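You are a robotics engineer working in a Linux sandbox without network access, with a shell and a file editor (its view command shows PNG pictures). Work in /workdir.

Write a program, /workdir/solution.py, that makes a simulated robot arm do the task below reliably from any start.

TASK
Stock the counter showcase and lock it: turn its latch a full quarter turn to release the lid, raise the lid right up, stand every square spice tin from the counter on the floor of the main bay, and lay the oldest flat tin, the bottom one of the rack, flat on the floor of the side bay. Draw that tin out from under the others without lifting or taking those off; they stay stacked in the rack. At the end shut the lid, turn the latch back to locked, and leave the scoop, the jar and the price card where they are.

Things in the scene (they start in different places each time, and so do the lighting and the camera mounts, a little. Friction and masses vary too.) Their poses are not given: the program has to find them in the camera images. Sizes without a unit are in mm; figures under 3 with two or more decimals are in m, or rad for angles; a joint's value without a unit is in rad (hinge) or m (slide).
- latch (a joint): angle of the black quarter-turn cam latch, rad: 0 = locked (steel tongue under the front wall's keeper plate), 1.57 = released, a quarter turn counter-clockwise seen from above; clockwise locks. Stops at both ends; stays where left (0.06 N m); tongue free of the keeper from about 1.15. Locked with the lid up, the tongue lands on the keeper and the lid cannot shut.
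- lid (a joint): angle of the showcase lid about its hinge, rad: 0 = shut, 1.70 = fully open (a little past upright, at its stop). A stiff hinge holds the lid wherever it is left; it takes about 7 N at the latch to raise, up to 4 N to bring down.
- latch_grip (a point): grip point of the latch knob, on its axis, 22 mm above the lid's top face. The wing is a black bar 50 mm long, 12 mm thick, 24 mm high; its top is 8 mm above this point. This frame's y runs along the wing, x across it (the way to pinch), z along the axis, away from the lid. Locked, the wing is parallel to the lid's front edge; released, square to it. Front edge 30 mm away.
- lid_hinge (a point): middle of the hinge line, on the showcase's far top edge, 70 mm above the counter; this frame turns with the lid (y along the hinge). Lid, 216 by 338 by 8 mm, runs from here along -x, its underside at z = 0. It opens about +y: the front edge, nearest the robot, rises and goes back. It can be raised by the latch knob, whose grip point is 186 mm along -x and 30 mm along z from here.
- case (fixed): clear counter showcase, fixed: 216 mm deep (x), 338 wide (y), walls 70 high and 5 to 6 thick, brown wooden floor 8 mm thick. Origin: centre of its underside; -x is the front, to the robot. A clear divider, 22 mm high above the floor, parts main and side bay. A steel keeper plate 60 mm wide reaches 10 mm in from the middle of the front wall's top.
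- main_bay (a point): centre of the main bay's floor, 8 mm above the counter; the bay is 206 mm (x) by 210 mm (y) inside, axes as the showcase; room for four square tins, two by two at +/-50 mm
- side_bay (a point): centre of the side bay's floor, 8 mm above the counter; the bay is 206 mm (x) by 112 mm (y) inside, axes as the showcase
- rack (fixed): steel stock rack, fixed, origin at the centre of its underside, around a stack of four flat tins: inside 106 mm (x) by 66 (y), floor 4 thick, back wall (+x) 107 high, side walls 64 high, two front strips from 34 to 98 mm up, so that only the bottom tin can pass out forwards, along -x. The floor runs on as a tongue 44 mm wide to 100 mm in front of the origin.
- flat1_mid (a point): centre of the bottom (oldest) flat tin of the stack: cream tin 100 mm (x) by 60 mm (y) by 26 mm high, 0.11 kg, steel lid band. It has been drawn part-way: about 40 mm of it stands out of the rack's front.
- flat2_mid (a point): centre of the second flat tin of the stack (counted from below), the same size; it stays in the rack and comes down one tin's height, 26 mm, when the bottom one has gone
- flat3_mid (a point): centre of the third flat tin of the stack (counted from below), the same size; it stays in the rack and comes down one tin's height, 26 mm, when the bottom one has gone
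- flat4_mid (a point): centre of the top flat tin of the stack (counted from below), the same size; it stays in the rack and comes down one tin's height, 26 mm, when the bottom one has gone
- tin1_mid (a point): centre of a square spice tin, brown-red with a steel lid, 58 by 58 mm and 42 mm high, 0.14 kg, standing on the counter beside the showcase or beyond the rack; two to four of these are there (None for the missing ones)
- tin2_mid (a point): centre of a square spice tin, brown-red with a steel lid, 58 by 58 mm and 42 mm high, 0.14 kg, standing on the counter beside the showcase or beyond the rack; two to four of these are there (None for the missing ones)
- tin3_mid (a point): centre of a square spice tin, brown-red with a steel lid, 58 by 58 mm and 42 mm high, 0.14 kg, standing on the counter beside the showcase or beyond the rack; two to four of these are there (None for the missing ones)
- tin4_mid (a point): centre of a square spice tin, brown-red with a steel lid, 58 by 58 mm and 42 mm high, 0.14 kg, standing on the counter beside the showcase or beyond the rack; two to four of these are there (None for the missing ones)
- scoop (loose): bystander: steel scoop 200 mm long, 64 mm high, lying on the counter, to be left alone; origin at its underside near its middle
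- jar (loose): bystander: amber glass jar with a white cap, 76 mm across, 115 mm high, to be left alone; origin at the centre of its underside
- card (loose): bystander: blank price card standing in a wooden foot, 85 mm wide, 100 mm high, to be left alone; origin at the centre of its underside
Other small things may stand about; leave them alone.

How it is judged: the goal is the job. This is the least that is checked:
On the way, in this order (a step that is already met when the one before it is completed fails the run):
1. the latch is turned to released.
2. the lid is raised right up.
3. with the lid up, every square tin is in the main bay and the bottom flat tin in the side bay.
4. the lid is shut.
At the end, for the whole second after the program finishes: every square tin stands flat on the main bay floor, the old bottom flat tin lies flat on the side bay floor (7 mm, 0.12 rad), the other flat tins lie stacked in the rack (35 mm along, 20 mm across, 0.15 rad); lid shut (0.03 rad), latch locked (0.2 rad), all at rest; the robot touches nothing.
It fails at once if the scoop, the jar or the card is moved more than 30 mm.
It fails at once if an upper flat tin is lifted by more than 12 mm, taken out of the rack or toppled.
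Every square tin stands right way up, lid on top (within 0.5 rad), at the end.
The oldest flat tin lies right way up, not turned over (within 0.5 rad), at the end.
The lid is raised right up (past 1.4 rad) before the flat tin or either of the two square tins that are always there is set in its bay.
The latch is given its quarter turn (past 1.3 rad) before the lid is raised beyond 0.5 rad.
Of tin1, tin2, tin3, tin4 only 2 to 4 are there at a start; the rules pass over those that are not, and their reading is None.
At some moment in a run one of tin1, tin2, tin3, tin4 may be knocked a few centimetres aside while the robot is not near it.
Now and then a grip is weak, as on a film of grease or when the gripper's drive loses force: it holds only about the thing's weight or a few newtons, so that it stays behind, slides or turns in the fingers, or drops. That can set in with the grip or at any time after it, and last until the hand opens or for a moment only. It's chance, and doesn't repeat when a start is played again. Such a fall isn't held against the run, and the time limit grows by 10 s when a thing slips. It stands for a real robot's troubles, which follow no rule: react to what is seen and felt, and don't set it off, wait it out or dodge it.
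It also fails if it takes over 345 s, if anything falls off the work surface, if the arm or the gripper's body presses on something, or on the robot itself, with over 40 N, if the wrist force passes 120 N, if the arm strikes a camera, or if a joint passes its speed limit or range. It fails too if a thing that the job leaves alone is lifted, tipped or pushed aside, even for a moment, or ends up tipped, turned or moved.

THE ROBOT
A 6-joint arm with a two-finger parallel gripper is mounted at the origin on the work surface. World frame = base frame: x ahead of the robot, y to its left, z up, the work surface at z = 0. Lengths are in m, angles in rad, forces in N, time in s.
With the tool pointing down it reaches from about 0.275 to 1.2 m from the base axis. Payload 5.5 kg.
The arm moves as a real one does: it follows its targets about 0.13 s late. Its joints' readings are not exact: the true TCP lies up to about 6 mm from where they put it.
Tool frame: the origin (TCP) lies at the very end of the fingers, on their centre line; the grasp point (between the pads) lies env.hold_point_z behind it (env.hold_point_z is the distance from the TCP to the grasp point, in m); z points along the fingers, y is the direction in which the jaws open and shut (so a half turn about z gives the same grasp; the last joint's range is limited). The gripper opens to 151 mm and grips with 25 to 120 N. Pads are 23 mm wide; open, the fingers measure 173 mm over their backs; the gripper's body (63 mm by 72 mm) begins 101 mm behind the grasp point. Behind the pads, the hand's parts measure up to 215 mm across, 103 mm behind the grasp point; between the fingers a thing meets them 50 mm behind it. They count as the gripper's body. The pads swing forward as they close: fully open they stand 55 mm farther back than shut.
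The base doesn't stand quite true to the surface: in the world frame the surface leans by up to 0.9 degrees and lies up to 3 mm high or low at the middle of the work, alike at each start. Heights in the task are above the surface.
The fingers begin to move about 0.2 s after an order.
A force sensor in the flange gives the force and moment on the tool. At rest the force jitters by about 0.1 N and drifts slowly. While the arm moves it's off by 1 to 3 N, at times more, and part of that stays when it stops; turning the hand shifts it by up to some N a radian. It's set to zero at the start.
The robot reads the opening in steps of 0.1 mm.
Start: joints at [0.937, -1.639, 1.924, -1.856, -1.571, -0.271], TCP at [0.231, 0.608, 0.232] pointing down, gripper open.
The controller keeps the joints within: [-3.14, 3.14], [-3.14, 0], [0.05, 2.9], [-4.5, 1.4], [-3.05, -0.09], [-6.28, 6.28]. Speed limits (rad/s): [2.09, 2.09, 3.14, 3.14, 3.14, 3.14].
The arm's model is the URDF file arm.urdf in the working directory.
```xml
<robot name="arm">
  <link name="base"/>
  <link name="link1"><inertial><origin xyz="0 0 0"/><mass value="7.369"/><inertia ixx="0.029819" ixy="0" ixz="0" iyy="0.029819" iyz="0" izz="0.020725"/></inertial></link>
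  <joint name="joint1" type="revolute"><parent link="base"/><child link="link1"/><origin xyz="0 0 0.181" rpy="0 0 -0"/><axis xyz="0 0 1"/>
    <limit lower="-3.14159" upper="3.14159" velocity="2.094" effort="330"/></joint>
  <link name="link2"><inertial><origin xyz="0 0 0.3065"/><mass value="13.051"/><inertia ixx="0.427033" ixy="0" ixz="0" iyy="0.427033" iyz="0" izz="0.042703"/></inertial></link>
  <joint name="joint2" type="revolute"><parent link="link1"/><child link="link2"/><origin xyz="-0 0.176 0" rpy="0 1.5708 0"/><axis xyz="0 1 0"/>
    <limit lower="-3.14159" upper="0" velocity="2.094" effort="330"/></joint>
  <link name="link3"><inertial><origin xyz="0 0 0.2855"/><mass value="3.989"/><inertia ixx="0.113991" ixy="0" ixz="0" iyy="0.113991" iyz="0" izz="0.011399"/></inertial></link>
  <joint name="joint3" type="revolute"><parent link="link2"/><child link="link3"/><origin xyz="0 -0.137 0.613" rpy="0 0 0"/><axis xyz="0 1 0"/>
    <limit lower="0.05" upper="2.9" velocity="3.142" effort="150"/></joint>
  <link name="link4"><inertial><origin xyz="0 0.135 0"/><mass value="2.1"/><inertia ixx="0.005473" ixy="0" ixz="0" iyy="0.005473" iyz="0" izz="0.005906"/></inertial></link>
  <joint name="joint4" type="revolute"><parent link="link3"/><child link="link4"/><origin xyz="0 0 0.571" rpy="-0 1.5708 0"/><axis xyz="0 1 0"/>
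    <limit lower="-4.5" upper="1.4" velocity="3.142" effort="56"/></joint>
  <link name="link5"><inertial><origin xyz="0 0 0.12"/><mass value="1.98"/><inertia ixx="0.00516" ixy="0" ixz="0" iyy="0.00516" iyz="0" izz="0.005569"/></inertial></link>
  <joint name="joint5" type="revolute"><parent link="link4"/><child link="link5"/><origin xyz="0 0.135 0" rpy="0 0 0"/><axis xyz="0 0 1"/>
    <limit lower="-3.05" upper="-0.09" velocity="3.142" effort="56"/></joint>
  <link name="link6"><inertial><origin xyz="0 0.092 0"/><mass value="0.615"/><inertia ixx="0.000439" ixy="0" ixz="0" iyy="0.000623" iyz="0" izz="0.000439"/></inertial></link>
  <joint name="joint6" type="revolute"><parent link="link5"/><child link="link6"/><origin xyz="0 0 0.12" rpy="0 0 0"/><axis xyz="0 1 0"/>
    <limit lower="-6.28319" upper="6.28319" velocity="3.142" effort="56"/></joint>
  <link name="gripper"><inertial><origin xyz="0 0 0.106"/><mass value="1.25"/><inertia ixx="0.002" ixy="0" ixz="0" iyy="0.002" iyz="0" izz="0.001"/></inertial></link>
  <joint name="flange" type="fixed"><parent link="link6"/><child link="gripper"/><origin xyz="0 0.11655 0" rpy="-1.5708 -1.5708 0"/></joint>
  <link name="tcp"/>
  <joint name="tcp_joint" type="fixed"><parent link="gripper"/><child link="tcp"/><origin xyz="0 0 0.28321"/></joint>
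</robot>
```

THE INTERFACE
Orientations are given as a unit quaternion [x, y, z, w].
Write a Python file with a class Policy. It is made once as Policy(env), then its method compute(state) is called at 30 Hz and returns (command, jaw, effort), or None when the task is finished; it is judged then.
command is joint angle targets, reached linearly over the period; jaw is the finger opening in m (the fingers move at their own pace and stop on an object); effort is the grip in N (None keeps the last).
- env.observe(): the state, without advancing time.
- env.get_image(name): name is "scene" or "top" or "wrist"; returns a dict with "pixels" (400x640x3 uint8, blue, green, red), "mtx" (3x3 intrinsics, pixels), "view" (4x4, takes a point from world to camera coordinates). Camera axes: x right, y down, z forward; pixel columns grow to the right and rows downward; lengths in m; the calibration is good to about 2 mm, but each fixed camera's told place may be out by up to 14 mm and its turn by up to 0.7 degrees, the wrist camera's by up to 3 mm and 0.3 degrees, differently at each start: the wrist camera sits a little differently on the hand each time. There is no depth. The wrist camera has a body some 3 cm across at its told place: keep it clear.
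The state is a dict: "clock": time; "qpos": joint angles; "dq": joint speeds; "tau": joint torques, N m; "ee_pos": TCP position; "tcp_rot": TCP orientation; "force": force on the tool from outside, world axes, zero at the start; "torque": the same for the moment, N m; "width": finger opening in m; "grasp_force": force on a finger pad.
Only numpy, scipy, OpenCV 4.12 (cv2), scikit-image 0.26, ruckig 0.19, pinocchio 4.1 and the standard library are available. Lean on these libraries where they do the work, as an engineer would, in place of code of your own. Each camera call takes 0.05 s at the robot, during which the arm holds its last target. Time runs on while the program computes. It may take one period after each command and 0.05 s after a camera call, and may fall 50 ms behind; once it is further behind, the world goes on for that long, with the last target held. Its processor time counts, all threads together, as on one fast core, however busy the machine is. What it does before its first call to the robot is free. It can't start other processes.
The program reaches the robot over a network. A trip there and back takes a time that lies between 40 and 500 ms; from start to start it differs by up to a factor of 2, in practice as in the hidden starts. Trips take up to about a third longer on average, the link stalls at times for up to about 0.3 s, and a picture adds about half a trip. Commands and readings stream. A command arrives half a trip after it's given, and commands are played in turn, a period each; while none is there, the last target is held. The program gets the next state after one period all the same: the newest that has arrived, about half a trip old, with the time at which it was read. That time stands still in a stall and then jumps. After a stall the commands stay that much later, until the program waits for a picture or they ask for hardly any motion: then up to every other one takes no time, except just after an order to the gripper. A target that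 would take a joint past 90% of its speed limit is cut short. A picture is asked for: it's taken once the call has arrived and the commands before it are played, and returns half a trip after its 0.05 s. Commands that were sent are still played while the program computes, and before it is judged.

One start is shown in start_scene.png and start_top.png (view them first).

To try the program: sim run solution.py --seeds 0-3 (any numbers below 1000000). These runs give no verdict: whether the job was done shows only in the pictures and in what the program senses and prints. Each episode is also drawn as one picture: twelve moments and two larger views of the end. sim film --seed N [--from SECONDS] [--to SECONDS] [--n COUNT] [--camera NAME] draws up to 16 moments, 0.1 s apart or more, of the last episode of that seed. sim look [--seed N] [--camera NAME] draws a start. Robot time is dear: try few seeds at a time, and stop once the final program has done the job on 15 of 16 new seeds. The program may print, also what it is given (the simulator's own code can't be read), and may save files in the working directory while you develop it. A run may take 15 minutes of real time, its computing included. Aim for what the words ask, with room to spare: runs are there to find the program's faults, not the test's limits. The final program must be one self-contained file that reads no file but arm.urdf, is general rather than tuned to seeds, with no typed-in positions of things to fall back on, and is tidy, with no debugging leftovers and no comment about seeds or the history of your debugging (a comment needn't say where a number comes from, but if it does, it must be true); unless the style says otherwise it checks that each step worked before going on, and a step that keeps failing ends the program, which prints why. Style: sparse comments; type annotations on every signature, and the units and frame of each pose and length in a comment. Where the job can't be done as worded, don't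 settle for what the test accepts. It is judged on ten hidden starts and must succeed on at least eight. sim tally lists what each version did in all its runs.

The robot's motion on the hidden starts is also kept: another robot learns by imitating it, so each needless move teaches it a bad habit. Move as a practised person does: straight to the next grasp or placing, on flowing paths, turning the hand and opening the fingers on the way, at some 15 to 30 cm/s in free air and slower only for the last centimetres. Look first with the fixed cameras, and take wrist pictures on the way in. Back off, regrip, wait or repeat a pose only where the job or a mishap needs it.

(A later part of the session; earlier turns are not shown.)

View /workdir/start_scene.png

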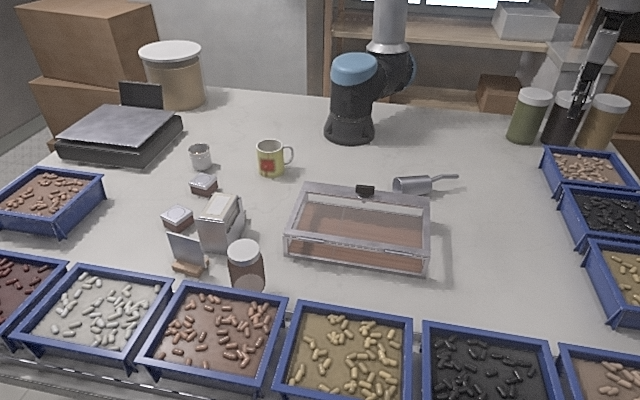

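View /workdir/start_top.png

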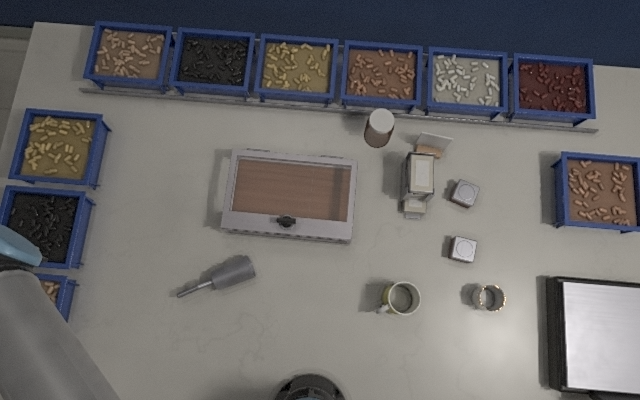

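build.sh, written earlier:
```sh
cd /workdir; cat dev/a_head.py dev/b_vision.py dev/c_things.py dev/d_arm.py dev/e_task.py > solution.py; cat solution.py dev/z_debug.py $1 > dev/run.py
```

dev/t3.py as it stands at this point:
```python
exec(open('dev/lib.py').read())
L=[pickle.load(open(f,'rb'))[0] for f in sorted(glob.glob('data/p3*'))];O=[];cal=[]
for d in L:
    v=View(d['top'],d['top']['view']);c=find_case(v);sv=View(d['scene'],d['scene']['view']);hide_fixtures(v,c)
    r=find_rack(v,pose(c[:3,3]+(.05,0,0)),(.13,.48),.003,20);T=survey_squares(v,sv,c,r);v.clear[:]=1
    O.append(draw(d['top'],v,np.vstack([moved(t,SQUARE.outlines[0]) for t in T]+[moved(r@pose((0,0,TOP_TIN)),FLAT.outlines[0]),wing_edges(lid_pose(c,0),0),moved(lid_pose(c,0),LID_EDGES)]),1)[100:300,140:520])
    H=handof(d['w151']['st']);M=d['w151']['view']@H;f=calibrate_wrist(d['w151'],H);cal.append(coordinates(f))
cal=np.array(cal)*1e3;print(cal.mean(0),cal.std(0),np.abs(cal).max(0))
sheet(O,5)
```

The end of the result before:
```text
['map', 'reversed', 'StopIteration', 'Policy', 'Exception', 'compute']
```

```bash
cd /workdir; echo "dict(droop=(.0012,.25))" > dev/knob.txt; sh dev/build.sh dev/h_knob.py; sim run dev/run.py --seeds 20 | grep -v drawn;  echo "[('s',.15),('s',-.06),('f',-.15)]" > dev/drops.txt; sh dev/build.sh dev/h_drop.py; sim run dev/run.py --seeds 21-22 | grep -v drawn
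```

```text
seed 20: ran (63.25 s, 1.18 s of it while the program computed)
  peaks (forces smoothed over 0.04 s; joint_speed as a share of its limit): {'wrist_N': 37.7, 'joint_speed': 0.52}
  printed:
    Done: the showcase is stocked and locked.
    data/r_1799222987.413.pkl case [0.5288 0.1076 0.0027 0.0059 0.004  0.0042] [('s', [-42.0, 86.0, 30.0], 2), ('s', [-39.0, 4.0, 28.0], 1), ('s', [45.0, 87.0, 30.0], 1), ('f', [1.0, -100.0, 22.0], 2)] lid 0.000 latch 0.00
    pics 4:open_case 10:work_knob 12:locate 16:locate 20:bay 24:locate 28:bay 33:locate 38:bay 42:draw 47:draw 50:shelve 54:check_bays 62:work_knob
    events ['14.1 weak/lost g=12.2 w=57.8', '44.3 INJECT droop', '44.7 weak/lost g=5.0 w=60.0']
1 run
seed 21: ran (59.98 s, 3.39 s of it while the program computed)
  peaks (forces smoothed over 0.04 s; joint_speed as a share of its limit): {'wrist_N': 33.97, 'joint_speed': 0.52}
  printed:
    Done: the showcase is stocked and locked.
    data/r_1799223086.415.pkl case [ 0.5477  0.1131  0.0026 -0.0773 -0.0092  0.0015] [('s', [69.0, -17.0, 29.0], 2), ('s', [-41.0, 48.0, 29.0], 2), ('f', [2.0, -98.0, 22.0], 3)] lid 0.002 latch 0.03
    pics 3:open_case 10:work_knob 12:locate 17:locate 20:locate 25:locate 28:draw 31:shelve 34:locate 42:locate 46:shelve 51:check_bays 59:work_knob
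    events ['14.8 INJECT s 0.15', '15.1 weak/lost g=0.0 w=59.1', '23.7 INJECT s -0.06', '24.0 weak/lost g=0.0 w=58.9', '32.1 INJECT f -0.15', '32.4 weak/lost g=0.0 w=60.6']
seed 22: ran (54.67 s, 2.55 s of it while the program computed)
  peaks (forces smoothed over 0.04 s; joint_speed as a share of its limit): {'wrist_N': 32.2, 'joint_speed': 0.52}
  printed:
    Done: the showcase is stocked and locked.
    data/r_1799223079.778.pkl case [ 0.5319  0.0985  0.0027  0.0353 -0.0032  0.0068] [('s', [5.0, 1.0, 29.0], 2), ('s', [-45.0, 61.0, 30.0], 2), ('s', [43.0, 88.0, 28.0], 1), ('f', [-8.0, -107.0, 23.0], 2)] lid 0.003 latch 0.03
    pics 3:open_case 10:work_knob 12:locate 17:locate 20:locate 26:locate 29:locate 33:bay 37:draw 40:shelve 43:locate 45:check_bays 53:work_knob
    events ['15.0 INJECT s 0.15', '15.3 weak/lost g=0.0 w=59.2', '23.7 INJECT s -0.06', '24.0 weak/lost g=0.0 w=59.2', '32.6 weak/lost g=13.2 w=57.6', '41.4 INJECT f -0.15', '41.7 weak/lost g=0.0 w=60.9']
2 run
```

```bash
cd /workdir; python3 -c "
exec(open('dev/lib.py').read()); ends(3); story('086.415','a.png'); story('079.778','b.png'); Run('987.413').table(42,52,4)"; ls -t pics | head -3
```

View /workdir/m.png

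View /workdir/a.png

View /workdir/b.png

```text
 42.08 [ 528.  -245.1  103.9] [ 0.13 -0.14] F [ -3.8 -10.   -0. ] w 86.0/86 g 0 stock/draw/pick/move 1.67 1.57
 42.23 [ 525.6 -245.6   68.5] [ 0.12 -0.14] F [-4.1 -9.8  1. ] w 86.0/86 g 0 stock/draw/pick/move 1.67 1.57
 42.35 [ 525.6 -245.6   39.6] [ 0.12 -0.14] F [-3.8 -9.4 -3.1] w 86.0/86 g 0 stock/draw/pick/move 1.67 1.57
 42.49 [ 527.3 -245.4   19.6] [ 0.12 -0.14] F [ -4.  -10.7   2.7] w 86.0/86 g 0 stock/draw/pick/move 1.67 1.57
 42.62 [ 528.5 -245.2   10.2] [ 0.12 -0.14] F [-4.4 -9.6  0.2] w 86.0/86 g 0 stock/draw/pick/move 1.67 1.57
 42.76 [ 528.6 -245.1    9.4] [ 0.12 -0.14] F [ -3.4 -10.1  -1.1] w 86.0/48 g 0 stock/draw/pick/grip/wait 1.67 1.57
 42.88 [ 528.6 -245.1    9.4] [ 0.12 -0.14] F [ -3.1 -10.9  -0.6] w 86.0/48 g 0 stock/draw/pick/grip/wait 1.67 1.57
 43.02 [ 528.6 -245.1    9.4] [ 0.12 -0.14] F [ -3.2 -10.   -0.4] w 86.0/48 g 0 stock/draw/pick/grip/wait 1.67 1.57
 43.15 [ 528.6 -245.1    9.4] [ 0.12 -0.14] F [ -3.6 -10.5  -0.3] w 84.5/48 g 0 stock/draw/pick/grip/wait 1.67 1.57
 43.29 [ 528.6 -245.1    9.4] [ 0.12 -0.14] F [ -4.  -10.4  -0.6] w 62.3/48 g 0 stock/draw/pick/grip/wait 1.67 1.57
 43.42 [ 525.6 -245.5    9.4] [ 0.12 -0.14] F [ -4.4 -10.7   2.5] w 59.1/48 g 27 stock/draw/shelve/haul/move 1.67 1.57
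 43.55 [ 513.4 -247.     9.6] [ 0.12 -0.14] F [ -4.1 -10.6   2.3] w 59.1/48 g 27 stock/draw/shelve/haul/move 1.67 1.57
 43.69 [ 498.9 -248.7    9.8] [ 0.12 -0.14] F [ -2.  -10.1   0.6] w 59.1/48 g 27 stock/draw/shelve/haul/move 1.67 1.57
 43.82 [ 484.3 -250.4   10.1] [ 0.12 -0.14] F [ -1.5 -10.7  -0.7] w 59.1/48 g 27 stock/draw/shelve/haul/move 1.67 1.57
 43.95 [ 469.8 -252.2   10.3] [ 0.12 -0.14] F [-2.4 -9.4 -1.4] w 59.1/48 g 27 stock/draw/shelve/haul/move 1.67 1.57
 44.08 [ 455.2 -253.9   10.5] [ 0.12 -0.14] F [ -3.3 -10.6  -1.6] w 59.1/48 g 27 stock/draw/shelve/haul/move 1.67 1.57
 44.22 [ 443.6 -255.3   13.4] [ 0.12 -0.14] F [ -3.2 -10.6  -2.2] w 59.1/48 g 27 stock/draw/shelve/haul/move 1.67 1.57
 44.35 [ 440.8 -255.6   28.1] [ 0.12 -0.14] F [ -3.9 -10.   -1.9] w 59.1/48 g 27 stock/draw/shelve/haul/move 1.67 1.57
 44.49 [ 440.8 -255.6   57.3] [ 0.12 -0.14] F [ -4.9 -10.8  -2.3] w 59.1/48 g 27 stock/draw/shelve/haul/move 1.67 1.57
 44.62 [ 440.8 -255.6   84.5] [ 0.12 -0.14] F [-3.4 -8.7 -2.3] w 59.1/48 g 27 stock/draw/shelve/haul/move 1.67 1.57
 44.76 [ 440.8 -255.6   96.5] [ 0.12 -0.14] F [ -5.4 -10.9  -1.8] w 60.3/48 g 0 stock/draw/shelve/haul/move 1.67 1.57
 44.88 [ 440.8 -255.6   97.8] [ 0.12 -0.14] F [ -3.7 -11.4   0.4] w 60.3/48 g 0 stock/draw/shelve/haul/move 1.67 1.57
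 45.02 [ 440.8 -255.6   97.9] [ 0.12 -0.14] F [ -3.5 -10.4   0.8] w 53.9/67 g 0 stock/draw/shelve/haul/let_go/release/wait 1.67 1.57
 45.16 [ 440.8 -255.6   97.9] [ 0.12 -0.14] F [ -3.5 -10.1   0.6] w 48.1/67 g 0 stock/draw/shelve/haul/let_go/release/wait 1.67 1.57
 45.29 [ 440.8 -255.6   97.9] [ 0.12 -0.14] F [ -3.9 -10.5   0.4] w 48.1/67 g 0 stock/draw/shelve/haul/let_go/release/wait 1.67 1.57
 45.42 [ 440.8 -255.6   97.9] [ 0.12 -0.14] F [ -3.6 -10.6  -0.1] w 49.5/67 g 0 stock/draw/shelve/haul/let_go/release/wait 1.67 1.57
 45.56 [ 440.8 -255.6   99.4] [ 0.12 -0.14] F [ -3.7 -10.5  -0.1] w 66.9/67 g 0 stock/draw/travel/move 1.67 1.57
 45.68 [ 442.6 -255.4  111.1] [ 0.12 -0.14] F [ -3.8 -10.7  -0.2] w 67.0/67 g 0 stock/draw/travel/move 1.67 1.57
 45.83 [ 453.4 -254.2  129.6] [ 0.12 -0.14] F [ -2.9 -10.2  -1.5] w 67.0/86 g 0 stock/draw/travel/move 1.67 1.57
 45.95 [ 477.9 -251.4  140. ] [ 0.12 -0.14] F [ -4.5 -11.1  -2.4] w 67.0/86 g 0 stock/draw/travel/move 1.67 1.57
 46.08 [ 508.5 -247.9  143.9] [ 0.12 -0.14] F [ -3.9 -10.3   0.2] w 67.0/86 g 0 stock/draw/travel/move 1.67 1.57
 46.23 [ 526.2 -245.9  145.8] [ 0.12 -0.14] F [-6.6 -8.8 -1.4] w 69.5/86 g 0 stock/draw/travel/move 1.67 1.57
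 46.35 [ 530.2 -245.4  146.3] [ 0.12 -0.14] F [ -5.  -11.   -1.2] w 85.8/86 g 0 stock/draw/travel/move 1.67 1.57
 46.76 [ 529.1 -245.5  145.5] [ 0.12 -0.14] F [ -3.9 -10.4  -0.5] w 86.0/86 g 0 stock/draw/pick/move 1.67 1.57
 46.90 [ 519.1 -246.4  138.9] [ 0.11 -0.14] F [ -4.2 -10.3  -0.6] w 86.0/86 g 0 stock/draw/pick/move 1.67 1.57
 47.03 [ 496.4 -248.3  123.8] [ 0.1  -0.14] F [ -2.8 -11.1   1.4] w 86.0/86 g 0 stock/draw/pick/move 1.67 1.57
 47.17 [ 473.9 -250.3  104.3] [ 0.09 -0.14] F [ -2.  -10.7   1. ] w 86.0/86 g 0 stock/draw/pick/move 1.67 1.57
 47.28 [ 465.6 -250.9   82.8] [ 0.09 -0.14] F [ -3.9 -11.4   0.2] w 86.0/86 g 0 stock/draw/pick/move 1.67 1.57
 47.42 [ 466.3 -250.8   65.2] [ 0.08 -0.14] F [ -5.6 -10.5   0.2] w 86.0/86 g 0 stock/draw/pick/move 1.67 1.57
 47.57 [ 468.4 -250.5   49.3] [ 0.08 -0.14] F [ -4.5 -11.    0.2] w 86.0/86 g 0 stock/draw/pick/move 1.67 1.57
 47.69 [ 470.6 -250.3   33.5] [ 0.08 -0.14] F [-4.3 -9.3  0.7] w 86.0/86 g 0 stock/draw/pick/move 1.67 1.57
 47.83 [ 472.7 -250.    18.1] [ 0.08 -0.14] F [-4.  -9.7 -0.6] w 86.0/86 g 0 stock/draw/pick/move 1.67 1.57
 47.96 [ 473.7 -249.9   10.4] [ 0.08 -0.14] F [ -4.3 -11.2  -0.3] w 86.0/86 g 0 stock/draw/pick/move 1.67 1.57
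 48.09 [ 473.8 -249.9    9.9] [ 0.08 -0.14] F [-3.7 -9.3 -1.5] w 86.0/48 g 0 stock/draw/pick/grip/wait 1.67 1.57
 48.23 [ 473.8 -249.9    9.9] [ 0.08 -0.14] F [ -4.3 -10.5  -0.7] w 86.0/48 g 0 stock/draw/pick/grip/wait 1.67 1.57
 48.37 [ 473.8 -249.9    9.9] [ 0.08 -0.14] F [ -4.  -10.5  -0.2] w 86.0/48 g 0 stock/draw/pick/grip/wait 1.67 1.57
 48.50 [ 473.8 -249.9    9.9] [ 0.08 -0.14] F [ -4.4 -10.4  -0.3] w 66.4/48 g 0 stock/draw/pick/grip/wait 1.67 1.57
 48.63 [ 473.8 -249.9   11.3] [ 0.08 -0.14] F [ -4.4 -10.1   5. ] w 60.0/48 g 25 stock/draw/shelve/haul/move 1.67 1.57
 48.77 [ 473.8 -249.9   23.4] [ 0.08 -0.14] F [ -3.9 -10.5   1.8] w 59.8/48 g 26 stock/draw/shelve/haul/move 1.67 1.57
 48.89 [ 473.8 -249.9   50.8] [ 0.08 -0.14] F [-4.3 -9.8 -3.2] w 59.8/48 g 26 stock/draw/shelve/haul/move 1.67 1.57
 49.02 [ 473.8 -249.9   80.2] [ 0.08 -0.14] F [ -3.8 -10.9  -3.4] w 59.8/48 g 26 stock/draw/shelve/haul/move 1.67 1.57
 49.17 [ 473.8 -249.9   95.2] [ 0.08 -0.14] F [-4.1 -9.5 -3. ] w 59.8/48 g 26 stock/draw/shelve/haul/move 1.67 1.57
 49.29 [ 473.8 -249.9   97.8] [ 0.08 -0.14] F [ -3.3 -10.3  -0.9] w 59.8/48 g 26 stock/draw/shelve/haul/move 1.67 1.57
 49.68 [ 473.9 -246.9   97.8] [ 0.08 -0.14] F [-3.4 -9.6 -1.9] w 59.8/48 g 26 stock/draw/shelve/set_down/lower/move 1.67 1.57
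 49.81 [ 474.4 -230.9   97.8] [ 0.08 -0.14] F [ -3.5 -10.1  -1.3] w 59.8/48 g 26 stock/draw/shelve/set_down/lower/move 1.67 1.57
 49.94 [ 475.9 -200.    98. ] [ 0.07 -0.14] F [ -4.2 -11.9  -2.9] w 59.8/48 g 26 stock/draw/shelve/set_down/lower/move 1.67 1.57
 50.08 [ 480.1 -163.2   98.1] [ 0.06 -0.14] F [ -3.  -11.4  -2.9] w 59.8/48 g 26 stock/draw/shelve/set_down/lower/move 1.67 1.57
 50.22 [ 487.9 -126.8   98.2] [ 0.05 -0.14] F [ -5.3 -12.1  -1.8] w 59.8/48 g 26 stock/draw/shelve/set_down/lower/move 1.67 1.57
 50.34 [498.5 -91.1  98.3] [ 0.04 -0.14] F [ -5.9 -10.4  -2.3] w 59.8/48 g 26 stock/draw/shelve/set_down/lower/move 1.67 1.57
 50.48 [510.  -55.6  98.4] [ 0.02 -0.14] F [ -5.2 -10.6  -2.4] w 59.8/48 g 26 stock/draw/shelve/set_down/lower/move 1.67 1.57
 50.61 [520.6 -22.5  98.5] [ 0.01 -0.14] F [ -4.  -11.7  -2.2] w 59.8/48 g 26 stock/draw/shelve/set_down/lower/move 1.67 1.57
 50.75 [527.5  -1.3  95.4] [ 0.01 -0.14] F [-3.4 -8.3 -1.1] w 59.8/48 g 26 stock/draw/shelve/set_down/lower/move 1.67 1.57
 50.88 [530.    6.7  81.3] [ 0.01 -0.14] F [-3.7 -8.1 -1.2] w 59.8/48 g 26 stock/draw/shelve/set_down/lower/move 1.67 1.57
 51.02 [530.3   7.6  56.4] [ 0.01 -0.14] F [-4.1 -8.1  0.3] w 59.8/48 g 26 stock/draw/shelve/set_down/lower/move 1.67 1.57
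 51.15 [530.3   7.6  34.1] [ 0.01 -0.14] F [-2.4 -6.8 -0.6] w 59.8/48 g 26 stock/draw/shelve/set_down/lower/move 1.67 1.57
 51.27 [530.3   7.6  23.8] [ 0.01 -0.14] F [-2.9 -9.9 -0.8] w 59.8/48 g 26 stock/draw/shelve/set_down/lower/move 1.67 1.57
 51.41 [530.3   7.6  18.5] [ 0.01 -0.14] F [-2.8 -9.9 -2.1] w 59.8/48 g 26 stock/draw/shelve/set_down/lower/move 1.67 1.57
 51.54 [530.3   7.6  16.3] [ 0.01 -0.14] F [-4.1 -9.5 -2.5] w 59.8/48 g 26 stock/draw/shelve/set_down/lower/move 1.67 1.57
 51.68 [530.3   7.6  16.3] [ 0.01 -0.14] F [-4.4 -9.6  0.7] w 59.8/67 g 26 stock/draw/shelve/set_down/release/wait 1.67 1.57
 51.82 [530.3   7.6  16.3] [ 0.01 -0.14] F [-7.9 -8.5 20.3] w 59.8/67 g 27 stock/draw/shelve/set_down/release/wait 1.67 1.57
 51.95 [530.3   7.6  16.3] [ 0.01 -0.14] F [ -2.  -10.1   0.8] w 61.3/67 g 2 stock/draw/shelve/set_down/release/wait 1.67 1.57
film_65_22.png
film_65_21.png
film_63_20.png
```

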